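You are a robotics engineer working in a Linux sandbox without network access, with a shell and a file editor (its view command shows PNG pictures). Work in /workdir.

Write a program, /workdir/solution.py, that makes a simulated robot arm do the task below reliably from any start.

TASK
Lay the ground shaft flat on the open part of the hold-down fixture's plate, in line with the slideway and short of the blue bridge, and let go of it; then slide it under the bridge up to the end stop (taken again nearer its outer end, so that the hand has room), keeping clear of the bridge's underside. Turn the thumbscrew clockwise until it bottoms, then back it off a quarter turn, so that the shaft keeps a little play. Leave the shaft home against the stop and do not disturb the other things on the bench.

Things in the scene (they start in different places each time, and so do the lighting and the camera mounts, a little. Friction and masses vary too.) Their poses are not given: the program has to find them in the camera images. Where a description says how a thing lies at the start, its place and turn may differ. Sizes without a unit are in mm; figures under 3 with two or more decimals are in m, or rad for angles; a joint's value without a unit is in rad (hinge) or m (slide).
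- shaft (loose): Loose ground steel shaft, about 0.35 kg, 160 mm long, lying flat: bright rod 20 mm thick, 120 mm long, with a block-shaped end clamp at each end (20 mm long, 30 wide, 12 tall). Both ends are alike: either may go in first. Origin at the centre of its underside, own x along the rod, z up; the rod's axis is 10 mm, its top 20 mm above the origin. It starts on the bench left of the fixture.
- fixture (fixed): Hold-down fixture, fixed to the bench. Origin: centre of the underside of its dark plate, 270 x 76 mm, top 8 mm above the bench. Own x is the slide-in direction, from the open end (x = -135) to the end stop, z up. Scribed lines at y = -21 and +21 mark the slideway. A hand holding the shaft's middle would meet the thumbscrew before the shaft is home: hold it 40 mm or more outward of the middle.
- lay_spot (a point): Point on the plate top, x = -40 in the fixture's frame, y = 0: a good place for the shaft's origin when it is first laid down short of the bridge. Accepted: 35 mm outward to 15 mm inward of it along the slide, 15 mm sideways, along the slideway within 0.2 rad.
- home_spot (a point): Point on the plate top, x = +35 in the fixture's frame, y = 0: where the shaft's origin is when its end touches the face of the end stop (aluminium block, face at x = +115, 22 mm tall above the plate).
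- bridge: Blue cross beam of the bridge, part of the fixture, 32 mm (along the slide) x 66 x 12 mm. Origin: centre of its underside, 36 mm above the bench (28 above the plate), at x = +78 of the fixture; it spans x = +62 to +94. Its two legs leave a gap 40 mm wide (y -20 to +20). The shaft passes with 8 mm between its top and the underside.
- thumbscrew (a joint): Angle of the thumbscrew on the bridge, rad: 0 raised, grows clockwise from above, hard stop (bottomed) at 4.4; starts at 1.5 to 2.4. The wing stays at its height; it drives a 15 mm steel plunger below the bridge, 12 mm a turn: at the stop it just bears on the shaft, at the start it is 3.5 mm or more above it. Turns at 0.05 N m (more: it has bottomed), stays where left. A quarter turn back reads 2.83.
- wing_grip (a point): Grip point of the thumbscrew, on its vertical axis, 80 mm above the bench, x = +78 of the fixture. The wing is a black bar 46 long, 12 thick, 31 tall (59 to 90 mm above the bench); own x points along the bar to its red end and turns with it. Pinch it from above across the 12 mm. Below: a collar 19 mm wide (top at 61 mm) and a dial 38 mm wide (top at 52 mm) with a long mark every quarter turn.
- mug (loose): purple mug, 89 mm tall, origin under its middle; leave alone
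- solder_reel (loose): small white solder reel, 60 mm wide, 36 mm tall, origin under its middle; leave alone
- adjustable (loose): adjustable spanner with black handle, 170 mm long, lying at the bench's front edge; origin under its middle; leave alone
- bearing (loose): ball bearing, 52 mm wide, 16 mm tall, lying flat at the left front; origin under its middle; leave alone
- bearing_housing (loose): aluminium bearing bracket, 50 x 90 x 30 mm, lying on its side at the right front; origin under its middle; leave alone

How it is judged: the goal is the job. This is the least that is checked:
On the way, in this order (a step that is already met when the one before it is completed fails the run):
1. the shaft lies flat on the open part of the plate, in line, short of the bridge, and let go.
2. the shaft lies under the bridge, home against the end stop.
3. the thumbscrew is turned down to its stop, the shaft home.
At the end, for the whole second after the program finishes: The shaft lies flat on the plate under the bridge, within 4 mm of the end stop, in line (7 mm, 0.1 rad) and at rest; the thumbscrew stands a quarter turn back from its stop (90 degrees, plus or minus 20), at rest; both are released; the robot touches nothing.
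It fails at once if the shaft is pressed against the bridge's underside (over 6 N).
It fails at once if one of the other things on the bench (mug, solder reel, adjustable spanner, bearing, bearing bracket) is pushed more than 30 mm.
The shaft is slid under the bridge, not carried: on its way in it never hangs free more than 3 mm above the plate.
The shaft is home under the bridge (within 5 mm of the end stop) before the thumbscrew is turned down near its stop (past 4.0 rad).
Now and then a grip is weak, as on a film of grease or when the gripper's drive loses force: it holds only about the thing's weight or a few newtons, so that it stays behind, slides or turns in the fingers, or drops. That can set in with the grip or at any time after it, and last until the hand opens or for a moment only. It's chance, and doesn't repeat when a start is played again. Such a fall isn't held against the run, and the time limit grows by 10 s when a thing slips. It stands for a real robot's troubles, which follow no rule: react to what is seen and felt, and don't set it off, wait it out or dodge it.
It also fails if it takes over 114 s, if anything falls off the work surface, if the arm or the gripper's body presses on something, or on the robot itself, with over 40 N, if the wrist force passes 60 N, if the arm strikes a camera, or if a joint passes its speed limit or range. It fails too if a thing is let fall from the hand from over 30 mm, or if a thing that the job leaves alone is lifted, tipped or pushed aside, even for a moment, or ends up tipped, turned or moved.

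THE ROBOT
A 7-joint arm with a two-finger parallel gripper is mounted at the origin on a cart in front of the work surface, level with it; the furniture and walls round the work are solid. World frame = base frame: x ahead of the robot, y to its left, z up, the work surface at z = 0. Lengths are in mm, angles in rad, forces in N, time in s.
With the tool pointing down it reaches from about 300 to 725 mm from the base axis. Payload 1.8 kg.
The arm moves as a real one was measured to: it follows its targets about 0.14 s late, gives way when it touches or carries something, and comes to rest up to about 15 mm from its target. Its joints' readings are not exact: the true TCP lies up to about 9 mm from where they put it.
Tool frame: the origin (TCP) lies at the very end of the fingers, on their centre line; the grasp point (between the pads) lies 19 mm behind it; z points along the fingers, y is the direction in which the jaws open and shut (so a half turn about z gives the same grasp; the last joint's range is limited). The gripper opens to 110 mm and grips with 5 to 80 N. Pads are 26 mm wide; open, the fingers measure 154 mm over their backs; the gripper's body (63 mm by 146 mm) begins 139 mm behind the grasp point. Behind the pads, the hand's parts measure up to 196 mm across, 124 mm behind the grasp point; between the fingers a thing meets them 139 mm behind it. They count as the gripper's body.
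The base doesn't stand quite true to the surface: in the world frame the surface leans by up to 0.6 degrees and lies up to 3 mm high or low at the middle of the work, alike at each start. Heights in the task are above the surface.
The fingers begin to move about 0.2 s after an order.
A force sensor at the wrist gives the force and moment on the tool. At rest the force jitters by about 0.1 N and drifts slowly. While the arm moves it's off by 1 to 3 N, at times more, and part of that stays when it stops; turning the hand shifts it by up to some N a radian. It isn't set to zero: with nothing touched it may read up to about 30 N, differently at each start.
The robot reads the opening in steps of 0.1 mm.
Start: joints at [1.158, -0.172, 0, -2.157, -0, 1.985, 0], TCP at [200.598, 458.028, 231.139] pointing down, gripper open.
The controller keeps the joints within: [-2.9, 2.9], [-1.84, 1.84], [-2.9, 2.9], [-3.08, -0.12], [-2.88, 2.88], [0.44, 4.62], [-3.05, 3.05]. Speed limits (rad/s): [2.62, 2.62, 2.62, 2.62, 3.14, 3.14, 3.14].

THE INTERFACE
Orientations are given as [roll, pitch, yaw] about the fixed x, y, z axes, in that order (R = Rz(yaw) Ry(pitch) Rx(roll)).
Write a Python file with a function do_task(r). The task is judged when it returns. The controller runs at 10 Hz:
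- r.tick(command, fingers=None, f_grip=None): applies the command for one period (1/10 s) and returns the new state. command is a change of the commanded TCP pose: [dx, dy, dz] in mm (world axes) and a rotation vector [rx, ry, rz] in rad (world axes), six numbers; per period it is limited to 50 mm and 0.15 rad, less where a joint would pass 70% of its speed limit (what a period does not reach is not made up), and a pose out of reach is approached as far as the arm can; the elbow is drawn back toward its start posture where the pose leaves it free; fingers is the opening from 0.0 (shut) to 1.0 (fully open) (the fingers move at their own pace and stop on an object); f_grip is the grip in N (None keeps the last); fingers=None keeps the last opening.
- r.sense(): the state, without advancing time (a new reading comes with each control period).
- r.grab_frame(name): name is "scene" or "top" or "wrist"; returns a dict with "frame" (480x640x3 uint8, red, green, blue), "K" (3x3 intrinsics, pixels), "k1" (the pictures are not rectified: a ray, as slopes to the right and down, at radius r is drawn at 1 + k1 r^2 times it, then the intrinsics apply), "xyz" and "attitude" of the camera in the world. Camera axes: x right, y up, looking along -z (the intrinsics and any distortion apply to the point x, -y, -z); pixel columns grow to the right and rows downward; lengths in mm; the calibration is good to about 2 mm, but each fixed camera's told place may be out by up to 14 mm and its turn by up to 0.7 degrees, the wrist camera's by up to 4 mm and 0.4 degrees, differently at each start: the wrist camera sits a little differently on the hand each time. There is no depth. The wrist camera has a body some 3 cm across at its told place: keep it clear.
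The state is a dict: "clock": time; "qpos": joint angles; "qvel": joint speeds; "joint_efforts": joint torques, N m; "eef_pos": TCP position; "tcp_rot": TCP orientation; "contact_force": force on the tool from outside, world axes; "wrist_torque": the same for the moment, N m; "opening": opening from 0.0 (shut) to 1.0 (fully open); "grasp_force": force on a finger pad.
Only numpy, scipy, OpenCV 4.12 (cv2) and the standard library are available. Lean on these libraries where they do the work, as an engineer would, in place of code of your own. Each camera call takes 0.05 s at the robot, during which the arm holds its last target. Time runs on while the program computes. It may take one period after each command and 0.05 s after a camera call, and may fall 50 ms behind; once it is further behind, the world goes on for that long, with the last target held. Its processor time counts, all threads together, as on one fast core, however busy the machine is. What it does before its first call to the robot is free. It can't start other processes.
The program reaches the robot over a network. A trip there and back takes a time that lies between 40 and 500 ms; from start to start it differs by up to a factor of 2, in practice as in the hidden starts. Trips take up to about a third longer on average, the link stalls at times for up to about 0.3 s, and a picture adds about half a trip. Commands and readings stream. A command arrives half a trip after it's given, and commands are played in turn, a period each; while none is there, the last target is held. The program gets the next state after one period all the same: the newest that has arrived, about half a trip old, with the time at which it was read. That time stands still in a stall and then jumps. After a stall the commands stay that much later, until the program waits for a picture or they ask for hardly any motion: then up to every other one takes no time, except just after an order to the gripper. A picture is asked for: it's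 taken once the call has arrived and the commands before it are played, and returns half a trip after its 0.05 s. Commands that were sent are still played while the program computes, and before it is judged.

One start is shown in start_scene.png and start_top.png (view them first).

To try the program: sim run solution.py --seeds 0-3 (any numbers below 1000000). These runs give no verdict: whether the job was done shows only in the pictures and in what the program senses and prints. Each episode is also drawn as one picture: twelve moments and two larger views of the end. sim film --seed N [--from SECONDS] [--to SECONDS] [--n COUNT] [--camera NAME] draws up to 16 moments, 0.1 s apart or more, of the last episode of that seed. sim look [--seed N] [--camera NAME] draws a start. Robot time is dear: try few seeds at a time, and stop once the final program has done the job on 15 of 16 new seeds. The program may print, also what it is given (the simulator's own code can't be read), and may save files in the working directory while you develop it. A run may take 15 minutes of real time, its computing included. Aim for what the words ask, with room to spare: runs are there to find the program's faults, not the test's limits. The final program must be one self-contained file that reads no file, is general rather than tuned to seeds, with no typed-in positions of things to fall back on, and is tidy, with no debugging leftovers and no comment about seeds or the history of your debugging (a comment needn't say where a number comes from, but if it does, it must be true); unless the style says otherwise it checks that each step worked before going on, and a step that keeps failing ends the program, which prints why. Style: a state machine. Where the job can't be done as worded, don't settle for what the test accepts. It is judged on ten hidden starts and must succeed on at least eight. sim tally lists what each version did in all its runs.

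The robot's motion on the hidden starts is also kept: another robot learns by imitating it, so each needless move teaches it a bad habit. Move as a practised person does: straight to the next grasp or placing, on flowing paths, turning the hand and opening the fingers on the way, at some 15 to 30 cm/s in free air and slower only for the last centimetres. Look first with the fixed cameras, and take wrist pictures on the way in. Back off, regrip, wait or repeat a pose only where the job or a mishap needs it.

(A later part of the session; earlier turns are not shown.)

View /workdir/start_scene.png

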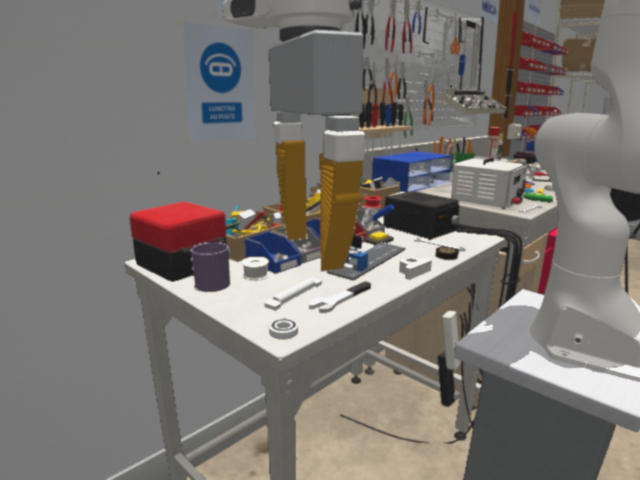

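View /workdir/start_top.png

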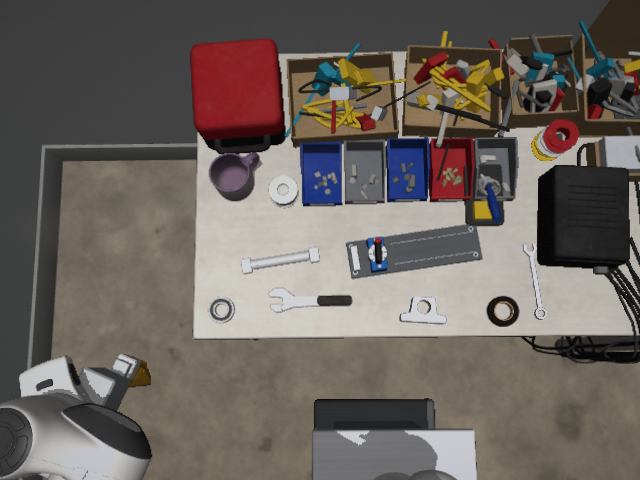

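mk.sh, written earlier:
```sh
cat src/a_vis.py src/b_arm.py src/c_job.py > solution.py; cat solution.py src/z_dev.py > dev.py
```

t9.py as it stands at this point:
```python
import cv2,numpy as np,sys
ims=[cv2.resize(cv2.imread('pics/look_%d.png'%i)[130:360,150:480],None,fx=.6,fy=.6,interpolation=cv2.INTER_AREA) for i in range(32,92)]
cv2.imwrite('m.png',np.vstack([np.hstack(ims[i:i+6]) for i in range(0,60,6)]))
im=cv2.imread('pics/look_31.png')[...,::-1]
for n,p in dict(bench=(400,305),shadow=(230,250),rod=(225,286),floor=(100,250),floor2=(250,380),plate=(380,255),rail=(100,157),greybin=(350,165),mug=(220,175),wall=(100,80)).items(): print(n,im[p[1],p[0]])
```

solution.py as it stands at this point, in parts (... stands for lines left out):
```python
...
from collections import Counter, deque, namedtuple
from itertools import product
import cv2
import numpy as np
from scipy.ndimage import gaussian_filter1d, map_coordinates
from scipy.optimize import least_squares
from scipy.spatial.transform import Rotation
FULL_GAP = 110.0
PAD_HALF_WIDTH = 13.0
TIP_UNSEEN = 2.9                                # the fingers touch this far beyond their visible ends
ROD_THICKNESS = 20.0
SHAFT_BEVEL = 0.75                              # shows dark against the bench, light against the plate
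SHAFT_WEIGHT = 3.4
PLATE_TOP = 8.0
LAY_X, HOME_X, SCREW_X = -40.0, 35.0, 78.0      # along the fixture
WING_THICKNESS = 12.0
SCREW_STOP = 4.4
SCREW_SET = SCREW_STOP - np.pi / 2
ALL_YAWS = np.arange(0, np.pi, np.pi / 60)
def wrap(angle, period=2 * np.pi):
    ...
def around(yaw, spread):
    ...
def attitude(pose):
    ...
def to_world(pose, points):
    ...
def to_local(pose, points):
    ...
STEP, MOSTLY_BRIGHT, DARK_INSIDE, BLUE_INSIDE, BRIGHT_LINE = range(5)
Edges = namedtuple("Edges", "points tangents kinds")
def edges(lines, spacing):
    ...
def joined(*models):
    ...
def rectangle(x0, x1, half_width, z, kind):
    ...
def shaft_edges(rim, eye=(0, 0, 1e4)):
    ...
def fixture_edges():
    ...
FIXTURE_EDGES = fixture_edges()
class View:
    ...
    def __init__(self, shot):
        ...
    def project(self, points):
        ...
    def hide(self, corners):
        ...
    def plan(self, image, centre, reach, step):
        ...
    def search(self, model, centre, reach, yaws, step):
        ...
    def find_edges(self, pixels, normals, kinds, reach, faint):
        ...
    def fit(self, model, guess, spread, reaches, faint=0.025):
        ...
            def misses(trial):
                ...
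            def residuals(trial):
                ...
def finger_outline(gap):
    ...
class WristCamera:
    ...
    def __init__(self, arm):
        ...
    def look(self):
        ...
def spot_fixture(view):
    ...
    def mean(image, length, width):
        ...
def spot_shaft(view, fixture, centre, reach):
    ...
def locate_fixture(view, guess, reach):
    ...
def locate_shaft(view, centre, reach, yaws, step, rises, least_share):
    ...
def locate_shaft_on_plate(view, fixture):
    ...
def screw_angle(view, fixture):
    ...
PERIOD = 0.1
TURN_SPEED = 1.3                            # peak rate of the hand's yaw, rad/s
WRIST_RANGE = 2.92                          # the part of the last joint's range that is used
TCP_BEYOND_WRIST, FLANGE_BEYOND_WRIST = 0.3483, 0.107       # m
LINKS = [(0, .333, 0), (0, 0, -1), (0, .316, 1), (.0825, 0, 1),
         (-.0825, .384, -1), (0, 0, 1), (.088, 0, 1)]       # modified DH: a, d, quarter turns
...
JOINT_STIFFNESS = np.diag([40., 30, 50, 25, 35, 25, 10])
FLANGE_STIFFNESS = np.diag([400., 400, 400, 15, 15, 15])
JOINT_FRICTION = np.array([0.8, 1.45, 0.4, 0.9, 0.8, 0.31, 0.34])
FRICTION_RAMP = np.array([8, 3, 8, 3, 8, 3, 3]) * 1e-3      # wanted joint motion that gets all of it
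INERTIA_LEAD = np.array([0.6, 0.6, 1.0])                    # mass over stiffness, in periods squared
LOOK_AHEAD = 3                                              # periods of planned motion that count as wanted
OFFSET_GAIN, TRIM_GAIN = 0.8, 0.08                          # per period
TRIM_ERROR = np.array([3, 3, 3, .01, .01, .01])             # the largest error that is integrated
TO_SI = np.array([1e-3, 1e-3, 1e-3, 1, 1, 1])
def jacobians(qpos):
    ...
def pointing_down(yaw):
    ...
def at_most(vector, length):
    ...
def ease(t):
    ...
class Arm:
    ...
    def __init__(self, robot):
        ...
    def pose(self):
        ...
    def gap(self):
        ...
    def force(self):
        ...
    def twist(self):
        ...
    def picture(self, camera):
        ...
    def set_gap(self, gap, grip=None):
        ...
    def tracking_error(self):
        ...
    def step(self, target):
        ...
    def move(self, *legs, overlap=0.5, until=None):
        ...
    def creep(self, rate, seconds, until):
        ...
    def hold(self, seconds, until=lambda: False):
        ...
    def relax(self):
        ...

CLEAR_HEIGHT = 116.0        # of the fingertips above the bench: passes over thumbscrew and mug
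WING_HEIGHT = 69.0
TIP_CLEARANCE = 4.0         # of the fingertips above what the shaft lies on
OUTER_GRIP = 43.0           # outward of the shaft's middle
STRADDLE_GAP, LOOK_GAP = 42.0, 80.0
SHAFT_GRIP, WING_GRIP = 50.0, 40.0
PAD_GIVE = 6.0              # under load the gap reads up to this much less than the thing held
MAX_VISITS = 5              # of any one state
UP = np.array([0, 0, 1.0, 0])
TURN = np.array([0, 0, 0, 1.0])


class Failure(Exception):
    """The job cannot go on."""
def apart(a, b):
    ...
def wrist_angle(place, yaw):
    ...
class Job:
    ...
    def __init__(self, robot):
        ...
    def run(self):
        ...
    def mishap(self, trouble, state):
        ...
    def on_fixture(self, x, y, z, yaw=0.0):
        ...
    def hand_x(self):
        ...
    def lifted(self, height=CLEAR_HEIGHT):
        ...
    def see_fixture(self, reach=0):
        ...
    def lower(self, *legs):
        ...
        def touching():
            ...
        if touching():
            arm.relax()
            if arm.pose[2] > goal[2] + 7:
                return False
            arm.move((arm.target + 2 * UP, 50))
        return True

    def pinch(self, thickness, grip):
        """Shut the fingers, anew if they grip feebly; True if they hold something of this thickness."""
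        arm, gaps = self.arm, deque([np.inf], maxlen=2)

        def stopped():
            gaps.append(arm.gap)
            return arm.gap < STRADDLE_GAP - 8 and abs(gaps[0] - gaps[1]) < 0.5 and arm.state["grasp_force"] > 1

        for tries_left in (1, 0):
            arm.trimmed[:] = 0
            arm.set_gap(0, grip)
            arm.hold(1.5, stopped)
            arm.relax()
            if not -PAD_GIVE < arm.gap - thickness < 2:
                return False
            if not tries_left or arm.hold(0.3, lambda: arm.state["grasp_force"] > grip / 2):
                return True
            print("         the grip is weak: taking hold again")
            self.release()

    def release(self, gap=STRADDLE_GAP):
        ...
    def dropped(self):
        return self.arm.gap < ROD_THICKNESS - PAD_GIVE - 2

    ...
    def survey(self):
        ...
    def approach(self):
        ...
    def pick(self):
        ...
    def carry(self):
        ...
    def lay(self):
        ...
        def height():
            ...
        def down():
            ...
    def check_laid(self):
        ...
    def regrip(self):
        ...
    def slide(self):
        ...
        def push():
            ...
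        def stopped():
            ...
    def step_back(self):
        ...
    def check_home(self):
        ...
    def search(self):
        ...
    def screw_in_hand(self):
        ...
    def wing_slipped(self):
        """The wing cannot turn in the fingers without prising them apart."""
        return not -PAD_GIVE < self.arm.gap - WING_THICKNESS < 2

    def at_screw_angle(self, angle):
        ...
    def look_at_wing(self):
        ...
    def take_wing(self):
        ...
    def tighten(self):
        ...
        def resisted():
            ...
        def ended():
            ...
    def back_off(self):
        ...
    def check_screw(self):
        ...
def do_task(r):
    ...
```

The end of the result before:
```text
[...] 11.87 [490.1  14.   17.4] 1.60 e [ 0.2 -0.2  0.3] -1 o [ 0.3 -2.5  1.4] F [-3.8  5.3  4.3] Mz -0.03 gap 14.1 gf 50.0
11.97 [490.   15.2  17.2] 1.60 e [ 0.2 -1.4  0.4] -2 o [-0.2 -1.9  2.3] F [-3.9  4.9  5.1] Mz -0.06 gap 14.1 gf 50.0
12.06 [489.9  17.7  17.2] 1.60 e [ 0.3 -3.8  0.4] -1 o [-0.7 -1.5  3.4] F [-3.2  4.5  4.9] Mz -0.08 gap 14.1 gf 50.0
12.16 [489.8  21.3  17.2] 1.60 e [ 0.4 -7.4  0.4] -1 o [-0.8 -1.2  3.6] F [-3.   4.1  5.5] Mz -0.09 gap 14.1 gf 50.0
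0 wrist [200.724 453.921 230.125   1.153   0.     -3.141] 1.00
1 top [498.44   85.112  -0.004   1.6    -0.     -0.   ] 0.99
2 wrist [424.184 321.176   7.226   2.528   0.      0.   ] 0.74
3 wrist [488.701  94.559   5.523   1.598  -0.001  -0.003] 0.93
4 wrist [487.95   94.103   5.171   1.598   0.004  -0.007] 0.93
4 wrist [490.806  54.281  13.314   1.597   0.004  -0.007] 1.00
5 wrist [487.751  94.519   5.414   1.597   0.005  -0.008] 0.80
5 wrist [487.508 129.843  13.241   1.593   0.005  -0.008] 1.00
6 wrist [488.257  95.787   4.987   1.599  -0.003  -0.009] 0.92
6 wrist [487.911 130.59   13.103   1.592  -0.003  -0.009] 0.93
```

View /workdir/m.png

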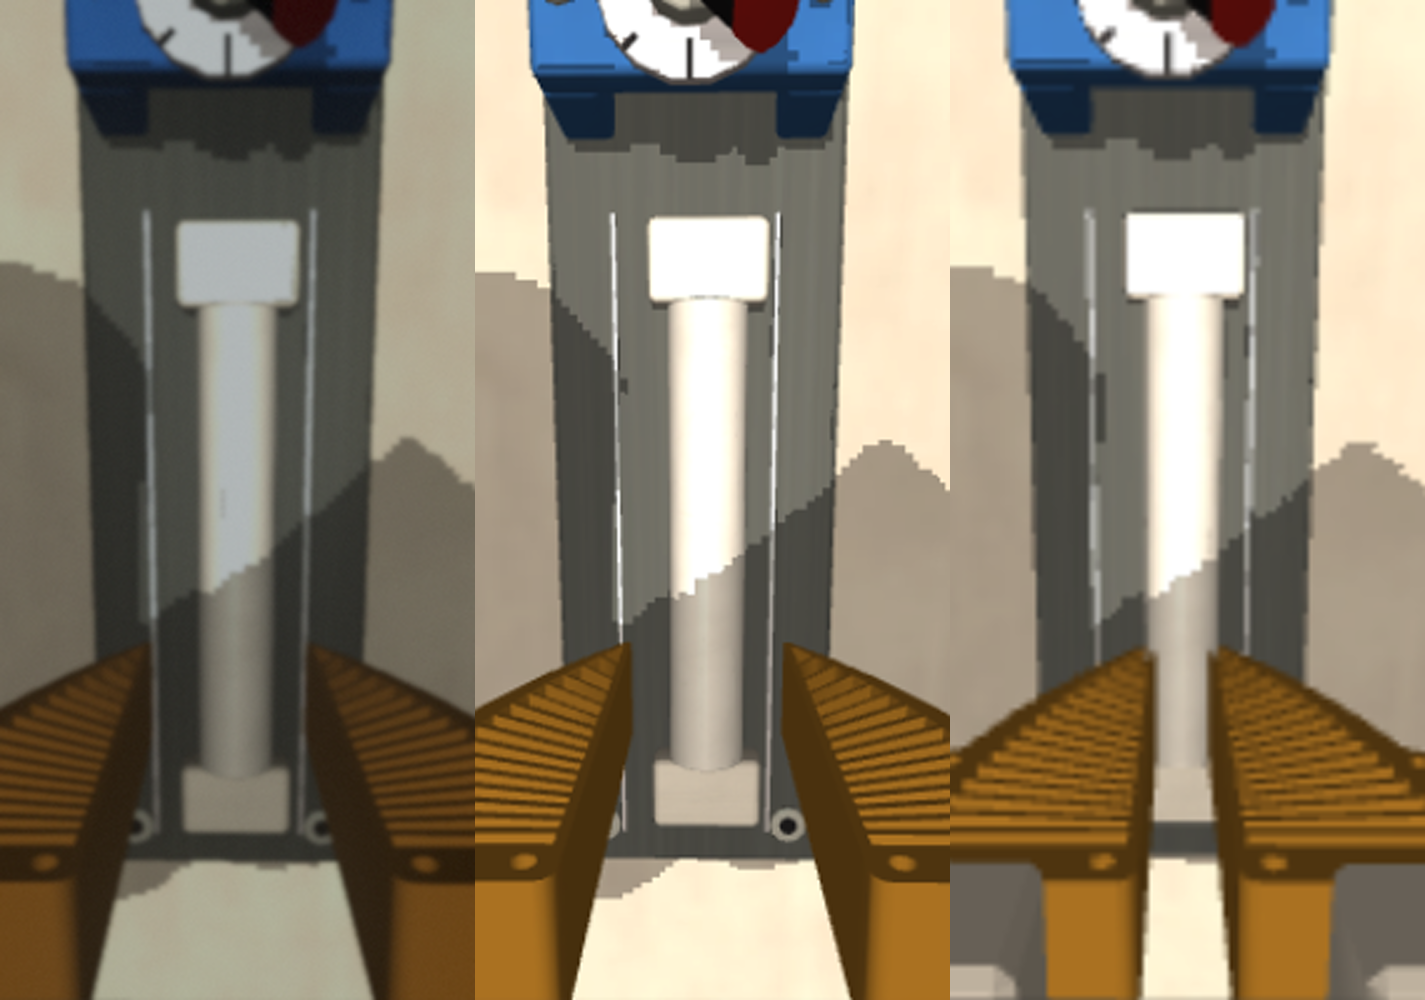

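```bash
cd /workdir && cat > t15.py <<'E'
import pickle,glob,itertools
for n in sorted(glob.glob('d/r_*.pkl')):
    L=pickle.load(open(n,'rb'));notes=[(k,t.split()[-1]) for k,t in L['notes'] if ' s  ' in t]
    out=[]
    for (k,name),(k2,_) in zip(notes,notes[1:]+[(len(L['ticks']),'')]):
        if name in('carry','lay','slide','tighten','back_off'):
            g=[round(s['opening']*110,1) for _,s,_ in L['ticks'][k:k2] if s['grasp_force']>20]
            if g: out.append('%s %.1f-%.1f'%(name,min(g),max(g)))
    print(n[4:-4],' | '.join(out))
E
python3 t15.py; sim film --seed 301 --from 4.7 --to 6.2 --n 16 --camera wrist; sim film --seed 301 --from 4.7 --to 6.2 --n 16 --camera scene
```

```text
2170294 
2171395 carry 16.5-16.5 | lay 16.5-16.5 | slide 16.5-16.5 | tighten 9.8-9.9 | back_off 9.8-10.0
2171399 carry 16.5-16.5 | lay 16.5-16.5 | slide 14.2-14.2 | tighten 9.6-9.7 | back_off 9.6-9.8
2177105 carry 16.5-16.5 | lay 16.5-16.5 | slide 16.5-16.5 | tighten 9.8-9.8 | back_off 9.8-9.9
2177137 carry 16.5-16.5 | lay 16.5-16.5 | slide 16.5-16.5 | tighten 9.8-9.8 | back_off 9.8-10.0
2177158 carry 16.5-16.5 | lay 16.5-16.5 | slide 16.5-16.5 | tighten 9.8-9.9 | tighten 9.8-9.8 | back_off 9.8-9.9
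2177167 carry 16.5-16.5 | lay 16.5-16.5 | slide 16.5-16.5 | tighten 9.8-9.8 | tighten 9.8-9.9 | back_off 9.8-10.2
2179194 carry 16.5-16.5 | lay 16.5-16.5 | slide 16.5-16.5 | tighten 9.8-9.9 | back_off 9.8-10.0
2179204 carry 16.5-16.5 | lay 16.5-16.5 | slide 16.5-16.5 | tighten 9.8-9.8 | back_off 9.8-10.0
2179274 carry 16.5-16.5 | lay 16.5-16.5 | slide 16.5-16.5 | tighten 9.8-9.8 | back_off 9.8-10.0
2179291 carry 14.2-14.2 | lay 14.2-14.2 | slide 14.2-14.2 | tighten 9.2-9.5 | back_off 9.2-9.6
2179669 carry 16.5-16.5 | lay 16.5-16.5 | slide 16.5-16.5 | tighten 9.8-9.8 | back_off 9.8-10.0
2179777 carry 16.5-16.5 | lay 16.5-16.5 | slide 16.5-16.5 | slide 16.5-16.5 | slide 16.5-16.5 | slide 16.5-16.5
2182707 carry 16.5-16.5 | carry 16.5-16.5 | lay 16.5-16.5 | slide 16.5-16.5 | slide 16.5-16.5 | slide 16.5-16.5 | tighten 9.8-9.8 | tighten 9.8-9.9 | back_off 9.8-10.2
2183733 carry 16.5-16.5 | carry 15.9-15.9 | lay 15.9-16.1
2184645 carry 16.5-16.5 | carry 16.4-16.4 | lay 16.4-16.4 | slide 16.5-16.5 | slide 16.5-16.5 | tighten 9.8-9.8 | back_off 9.8-10.0
2195714 carry 16.5-16.5 | lay 16.5-16.5 | slide 16.5-16.5 | tighten 9.8-9.8 | back_off 9.8-10.0
2196331 carry 14.2-14.2 | lay 14.2-14.2 | slide 14.1-14.1 | tighten 9.4-9.4 | back_off 9.4-9.5
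2196930 carry 16.5-16.5 | lay 16.5-17.1 | slide 16.5-16.5 | tighten 9.8-9.8 | back_off 9.8-10.0
2197465 carry 16.5-16.5 | lay 16.5-16.5 | slide 16.4-16.4 | tighten 9.8-9.8 | back_off 9.8-9.9
2199714 carry 16.5-16.5 | lay 16.5-16.5 | slide 14.1-14.1 | tighten 9.2-9.4 | back_off 9.2-9.5
picture: /workdir/pics/part_3_301.png
picture: /workdir/pics/part_4_301.png
```

View /workdir/pics/part_3_301.png

```bash
cd /workdir && python3 - <<'E'
import pickle,itertools
for n in ['2179291','2196331','2171399','2199714']:
    L=pickle.load(open('d/r_%s.pkl'%n,'rb'))
    print(n,[(k,len(list(g))) for k,g in itertools.groupby((round(s['opening']*110,1),round(s['grasp_force'])) for _,s,_ in L['ticks'] if s['opening']<.25)])
E
```

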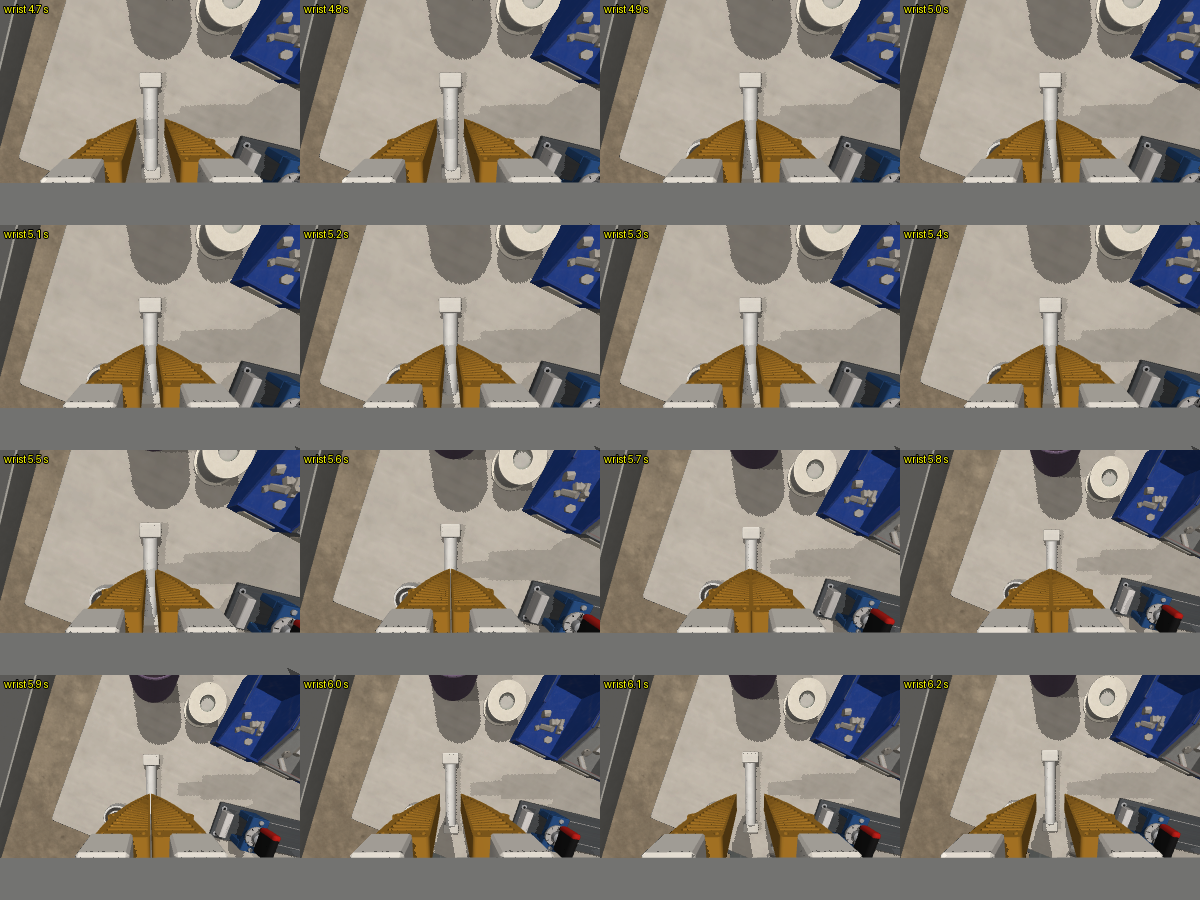

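```text
2179291 [((16.5, 50), 2), ((14.2, 50), 33), ((14.2, 51), 7), ((19.2, 1), 1), ((14.2, 50), 35), ((25.1, 0), 1), ((9.2, 40), 17), ((9.4, 40), 27), ((9.4, 39), 1), ((9.5, 39), 2), ((9.5, 40), 1), ((9.6, 40), 3), ((9.5, 40), 1), ((9.4, 39), 1), ((9.2, 40), 22), ((26.2, 0), 1)]
2196331 [((16.5, 50), 2), ((14.2, 50), 44), ((25.8, 0), 1), ((14.1, 50), 34), ((25.8, 0), 1), ((25.1, 0), 1), ((9.4, 40), 39), ((9.5, 40), 2), ((9.5, 41), 2), ((9.4, 40), 24), ((23.6, 0), 1)]
2171399 [((16.5, 50), 42), ((23.3, 0), 1), ((16.5, 50), 2), ((16.6, 17), 1), ((17.1, 13), 27), ((14.2, 50), 10), ((9.9, 41), 1), ((9.6, 40), 40), ((9.7, 40), 3), ((9.8, 40), 1), ((9.8, 41), 3), ((9.7, 40), 1), ((9.6, 40), 22), ((12.7, 0), 1)]
2199714 [((16.5, 50), 38), ((19.3, 2), 1), ((16.5, 50), 2), ((14.1, 50), 31), ((9.2, 40), 38), ((9.4, 40), 4), ((9.5, 40), 2), ((9.5, 41), 1), ((9.4, 40), 1), ((9.2, 40), 24), ((20.8, 0), 1)]
```

```bash
cd /workdir && python3 - <<'E'
s=open('src/c_job.py').read()
def rep(a,b):
    global s
    assert s.count(a)==1,a
    s=s.replace(a,b)
rep("PAD_GIVE = 6.0              # under load the gap reads up to this much less than the thing held\n","")
rep("if not -PAD_GIVE < arm.gap - thickness < 2:","if not self.holds(thickness):")
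rep("return self.arm.gap < ROD_THICKNESS - PAD_GIVE - 2","return self.arm.gap < ROD_THICKNESS / 2")
rep("return not -PAD_GIVE < self.arm.gap - WING_THICKNESS < 2","return not self.holds(WING_THICKNESS)")
rep('''    def pinch(self, thickness, grip):''','''    def holds(self, thickness):
        """The pads give, so the gap reads some millimetres less than the thing held."""
        return thickness / 2 < self.arm.gap < thickness + 2

    def pinch(self, thickness, grip):''')
open('src/c_job.py','w').write(s)
E
sh mk.sh; grep -n PAD_GIVE solution.py; md5sum solution.py; sim run solution.py --seeds 400-407 | tee f7.txt | grep -vE '^ +[0-9.]+ s  |^  printed'
```

```text
39cb1667aab3d317824df13ca7cba9bf  solution.py
seed 400: ran (26.72 s, 0.6 s of it while the program computed)
  peaks (forces smoothed over 0.04 s; joint_speed as a share of its limit): {'wrist_N': 7.91, 'joint_speed': 0.44}
    done: shaft 0.4 mm from the stop, thumbscrew at 2.89 rad
seed 401: ran (27.43 s, 0.58 s of it while the program computed)
  peaks (forces smoothed over 0.04 s; joint_speed as a share of its limit): {'wrist_N': 9.02, 'joint_speed': 0.41}
    done: shaft 0.3 mm from the stop, thumbscrew at 2.90 rad
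seed 402: ran (29.13 s, 0.6 s of it while the program computed)
  peaks (forces smoothed over 0.04 s; joint_speed as a share of its limit): {'wrist_N': 8.52, 'joint_speed': 0.41}
    done: shaft 0.6 mm from the stop, thumbscrew at 2.87 rad
seed 403: ran (31.32 s, 0.49 s of it while the program computed)
  peaks (forces smoothed over 0.04 s; joint_speed as a share of its limit): {'wrist_N': 9.0, 'joint_speed': 0.52}
    done: shaft 0.7 mm from the stop, thumbscrew at 2.86 rad
seed 404: ran (26.99 s, 0.6 s of it while the program computed)
  peaks (forces smoothed over 0.04 s; joint_speed as a share of its limit): {'wrist_N': 11.0, 'joint_speed': 0.58}
    done: shaft 0.3 mm from the stop, thumbscrew at 2.87 rad
seed 405: ran (28.21 s, 0.57 s of it while the program computed)
  peaks (forces smoothed over 0.04 s; joint_speed as a share of its limit): {'wrist_N': 5.87, 'joint_speed': 0.55}
    done: shaft 0.2 mm from the stop, thumbscrew at 2.89 rad
seed 406: ran (27.6 s, 0.54 s of it while the program computed)
  peaks (forces smoothed over 0.04 s; joint_speed as a share of its limit): {'wrist_N': 8.95, 'joint_speed': 0.41}
    done: shaft 0.1 mm from the stop, thumbscrew at 2.90 rad
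seed 407: ran (28.8 s, 0.45 s of it while the program computed)
  peaks (forces smoothed over 0.04 s; joint_speed as a share of its limit): {'wrist_N': 6.07, 'joint_speed': 0.41}
    done: shaft 0.6 mm from the stop, thumbscrew at 2.87 rad
seed 400 drawn, picture: /workdir/pics/film_56_400.png
seed 401 drawn, picture: /workdir/pics/film_56_401.png
seed 402 drawn, picture: /workdir/pics/film_56_402.png
seed 403 drawn, picture: /workdir/pics/film_56_403.png
seed 404 drawn, picture: /workdir/pics/film_56_404.png
seed 405 drawn, picture: /workdir/pics/film_56_405.png
seed 406 drawn, picture: /workdir/pics/film_56_406.png
seed 407 drawn, picture: /workdir/pics/film_56_407.png
8 run
```

```bash
cd /workdir && sim run solution.py --seeds 408-415 | tee f8.txt | grep -vE '^ +[0-9.]+ s  |^  printed'
```

```text
seed 408: ran (31.78 s, 0.72 s of it while the program computed)
  peaks (forces smoothed over 0.04 s; joint_speed as a share of its limit): {'wrist_N': 7.87, 'joint_speed': 0.41}
             the shaft slipped out of the hand
    done: shaft 0.9 mm from the stop, thumbscrew at 2.86 rad
seed 409: ran (29.05 s, 0.66 s of it while the program computed)
  peaks (forces smoothed over 0.04 s; joint_speed as a share of its limit): {'wrist_N': 7.18, 'joint_speed': 0.56}
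    done: shaft 0.6 mm from the stop, thumbscrew at 2.87 rad
seed 410: ran (27.52 s, 0.52 s of it while the program computed)
  peaks (forces smoothed over 0.04 s; joint_speed as a share of its limit): {'wrist_N': 7.25, 'joint_speed': 0.56}
    done: shaft 0.6 mm from the stop, thumbscrew at 2.87 rad
seed 411: ran (26.8 s, 0.72 s of it while the program computed)
  peaks (forces smoothed over 0.04 s; joint_speed as a share of its limit): {'wrist_N': 7.76, 'joint_speed': 0.41}
    done: shaft 0.2 mm from the stop, thumbscrew at 2.86 rad
seed 412: ran (28.19 s, 0.75 s of it while the program computed)
  peaks (forces smoothed over 0.04 s; joint_speed as a share of its limit): {'wrist_N': 7.7, 'joint_speed': 0.41}
    done: shaft 0.7 mm from the stop, thumbscrew at 2.86 rad
seed 413: ran (27.86 s, 0.87 s of it while the program computed)
  peaks (forces smoothed over 0.04 s; joint_speed as a share of its limit): {'wrist_N': 7.21, 'joint_speed': 0.41}
    done: shaft 0.3 mm from the stop, thumbscrew at 2.88 rad
seed 414: ran (27.64 s, 0.81 s of it while the program computed)
  peaks (forces smoothed over 0.04 s; joint_speed as a share of its limit): {'wrist_N': 6.66, 'joint_speed': 0.44}
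    done: shaft 0.1 mm from the stop, thumbscrew at 2.89 rad
seed 415: ran (33.83 s, 0.81 s of it while the program computed)
  peaks (forces smoothed over 0.04 s; joint_speed as a share of its limit): {'wrist_N': 8.31, 'joint_speed': 0.52}
             the shaft slipped out of the hand
    done: shaft 0.4 mm from the stop, thumbscrew at 2.89 rad
seed 408 drawn, picture: /workdir/pics/film_64_408.png
seed 409 drawn, picture: /workdir/pics/film_64_409.png
seed 410 drawn, picture: /workdir/pics/film_64_410.png
seed 411 drawn, picture: /workdir/pics/film_64_411.png
seed 412 drawn, picture: /workdir/pics/film_64_412.png
seed 413 drawn, picture: /workdir/pics/film_64_413.png
seed 414 drawn, picture: /workdir/pics/film_64_414.png
seed 415 drawn, picture: /workdir/pics/film_64_415.png
8 run
```

```bash
cd /workdir && grep -B3 -A3 slipped f8.txt; for s in $(seq 400 415); do sim look --seed $s --camera top; done | tail -1
python3 - <<'E'
import cv2,glob,numpy as np
W=[];T=[]
for k,s in enumerate(range(400,416)):
    f=cv2.imread(glob.glob('pics/film_*_%d.png'%s)[0]);w=f[675:,:600];t=f[675:,600:]
    w=cv2.resize(w[150:350,225:375],None,fx=1.5,fy=1.5,interpolation=cv2.INTER_CUBIC);cv2.putText(w,str(s),(3,18),0,.6,(0,255,255),2);W.append(w)
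    a=cv2.resize(cv2.imread('pics/look_%d.png'%(92+k)),(600,450),interpolation=cv2.INTER_AREA)
    g0,g1=(cv2.cvtColor(i,cv2.COLOR_BGR2GRAY) for i in (a,t))
    o=np.dstack([g1,g1,g0])[110:345,150:480].copy();cv2.putText(o,str(s),(3,18),0,.6,(0,255,255),2);T.append(o)
cv2.imwrite('m.png',np.vstack([np.hstack(W[i:i+8]) for i in (0,8)]))
cv2.imwrite('m2.png',cv2.resize(np.vstack([np.hstack(T[i:i+4]) for i in range(0,16,4)]),None,fx=1.3,fy=1.3))
E
sim film --seed 415 --from 4.5 --to 9 --n 16 --camera wrist; sim tally
```

View /workdir/m.png

View /workdir/m2.png

```text
      0.5 s  approach
      3.2 s  pick
      5.5 s  carry
             the shaft slipped out of the hand
      6.0 s  search
      8.2 s  approach
      8.9 s  pick
--
      0.7 s  approach
      3.2 s  pick
      5.4 s  carry
             the shaft slipped out of the hand
      6.2 s  search
      8.6 s  approach
      9.4 s  pick
picture: /workdir/pics/look_107.png
picture: /workdir/pics/part_5_415.png
versions 1-3: 3 runs
version 4, cal.py: 2 runs, on seeds 1-2; peak wrist force 10 N, highest fall 0 mm, largest shift of a thing to be left alone 0 mm
version 5, dev.py: 4 runs, on seeds 16-19; peak wrist force 23 N, highest fall 0 mm, largest shift of a thing to be left alone 2 mm
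version 6, dev.py: 6 runs, on seeds 20-25; peak wrist force 10 N, highest fall 0 mm, largest shift of a thing to be left alone 0 mm
version 7, inj1.py: 1 runs, on seeds 24; peak wrist force 6 N, highest fall 6 mm, largest shift of a thing to be left alone 0 mm
version 8, inj2.py: 1 runs, on seeds 26; peak wrist force 16 N, highest fall 86 mm, largest shift of a thing to be left alone 0 mm
version 9, inj3.py: 1 runs, on seeds 27; peak wrist force 14 N, highest fall 69 mm, largest shift of a thing to be left alone 0 mm
version 10, solution.py: 8 runs, on seeds 100-107; peak wrist force 8 N, highest fall 0 mm, largest shift of a thing to be left alone 0 mm
version 11, solution.py: 8 runs, on seeds 200-207; peak wrist force 11 N, highest fall 0 mm, largest shift of a thing to be left alone 0 mm
version 12, solution.py: 1 runs, on seeds 203; peak wrist force 7 N, highest fall 0 mm, largest shift of a thing to be left alone 0 mm
version 13, dev.py: 5 runs, on seeds 302,1000,1023,1031,1046; peak wrist force 11 N, highest fall 0 mm, largest shift of a thing to be left alone 0 mm
version 14, solution.py: 8 runs, on seeds 300-307; peak wrist force 8 N, highest fall 1 mm, largest shift of a thing to be left alone 0 mm
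version 15, solution.py as it stands: 16 runs, on seeds 400-415; peak wrist force 11 N, highest fall 0 mm, largest shift of a thing to be left alone 0 mm
```

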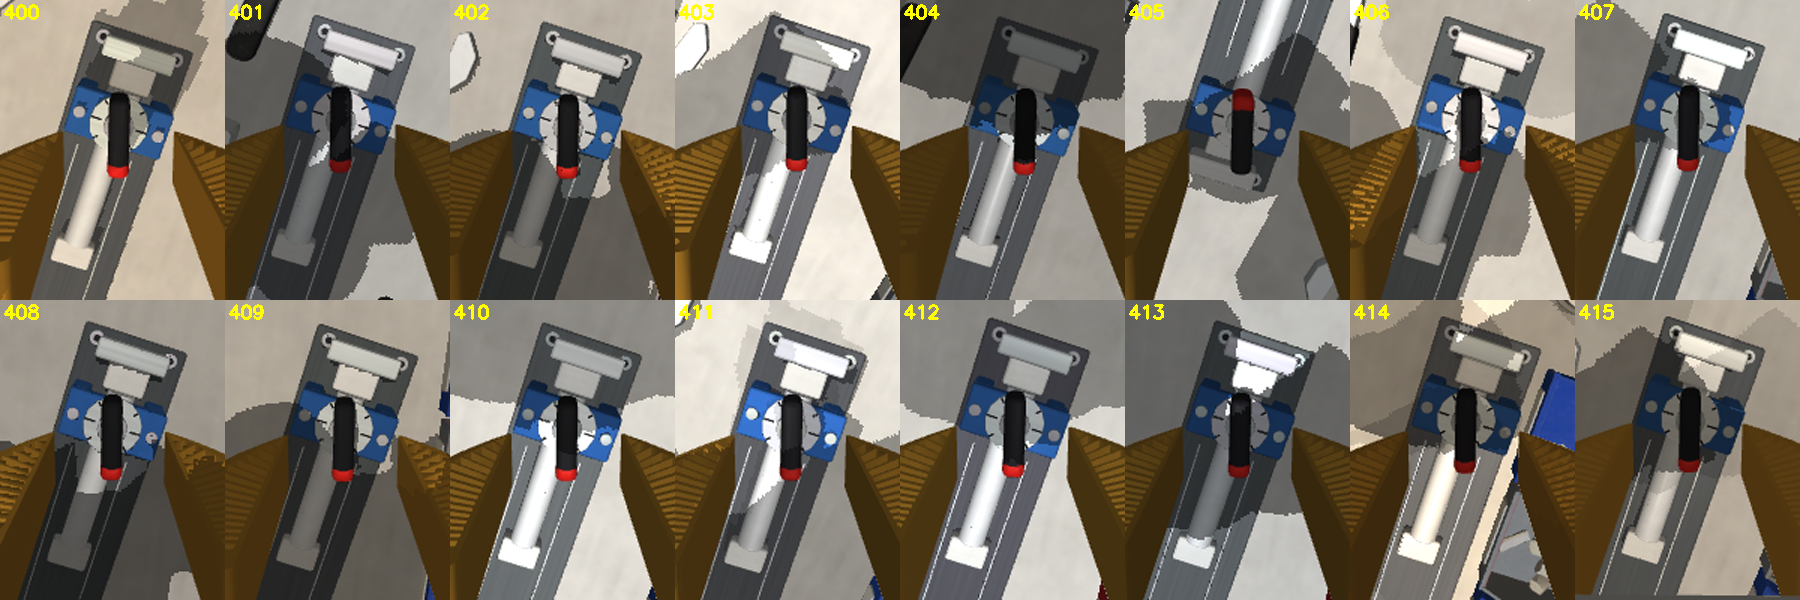

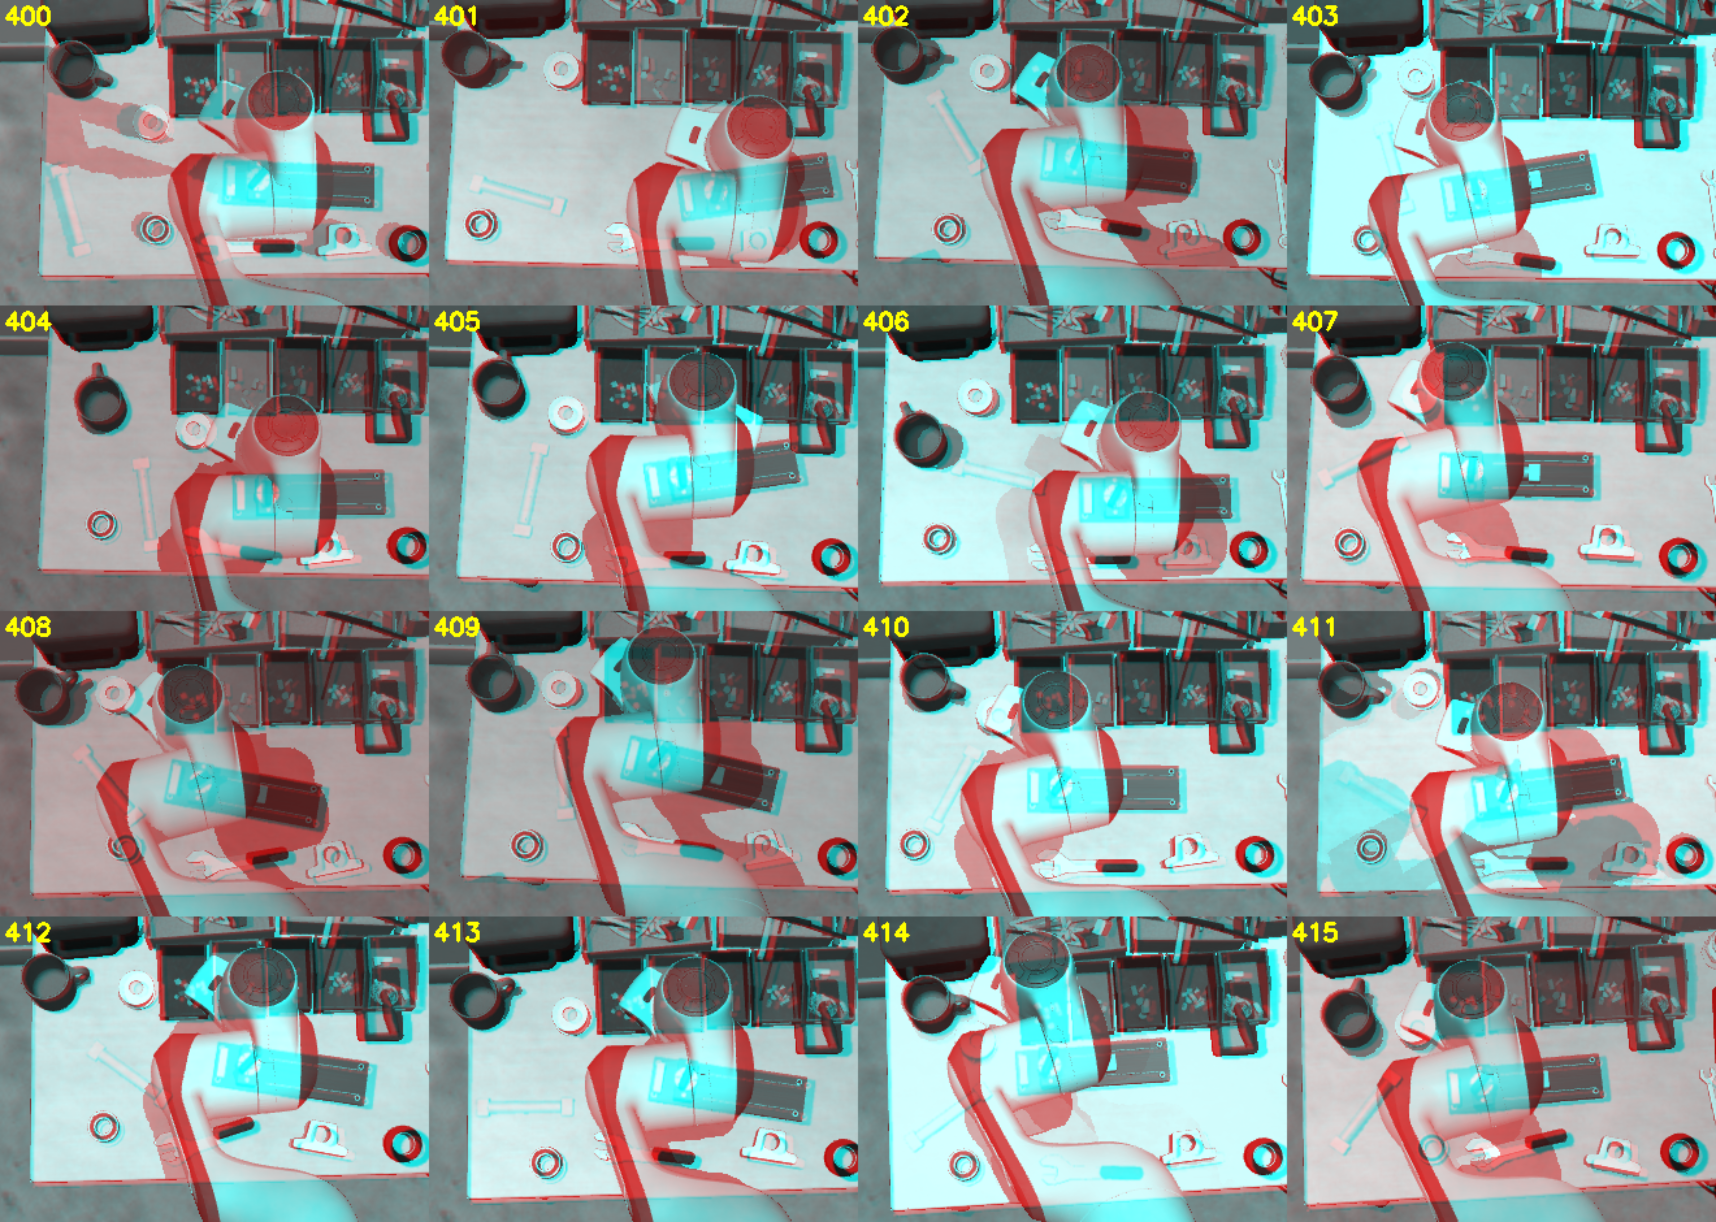

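```bash
cd /workdir && md5sum solution.py; wc -l solution.py; grep -niE 'seed|debug|open\(|pickle|todo|imwrite' solution.py; python3 -m pyflakes solution.py 2>&1 | head; python3 - <<'E'
import re
s=open('solution.py').read()
names=set(re.findall(r'def (\w+)',s))|set(re.findall(r'\b([A-Z][A-Z_]{2,})\b',s))
print('used once:',[n for n in names if len(re.findall(r'\b'+n+r'\b',s))<2], 'longest line',max(map(len,s.split('\n'))))
E
```

```text
39cb1667aab3d317824df13ca7cba9bf  solution.py
890 solution.py
used once: ['do_task', 'MORPH_CLOSE', 'TCP', 'TM_CCORR', 'BORDER_REPLICATE', 'BORDER_CONSTANT', 'MORPH_OPEN', 'WARP_INVERSE_MAP'] longest line 118
```

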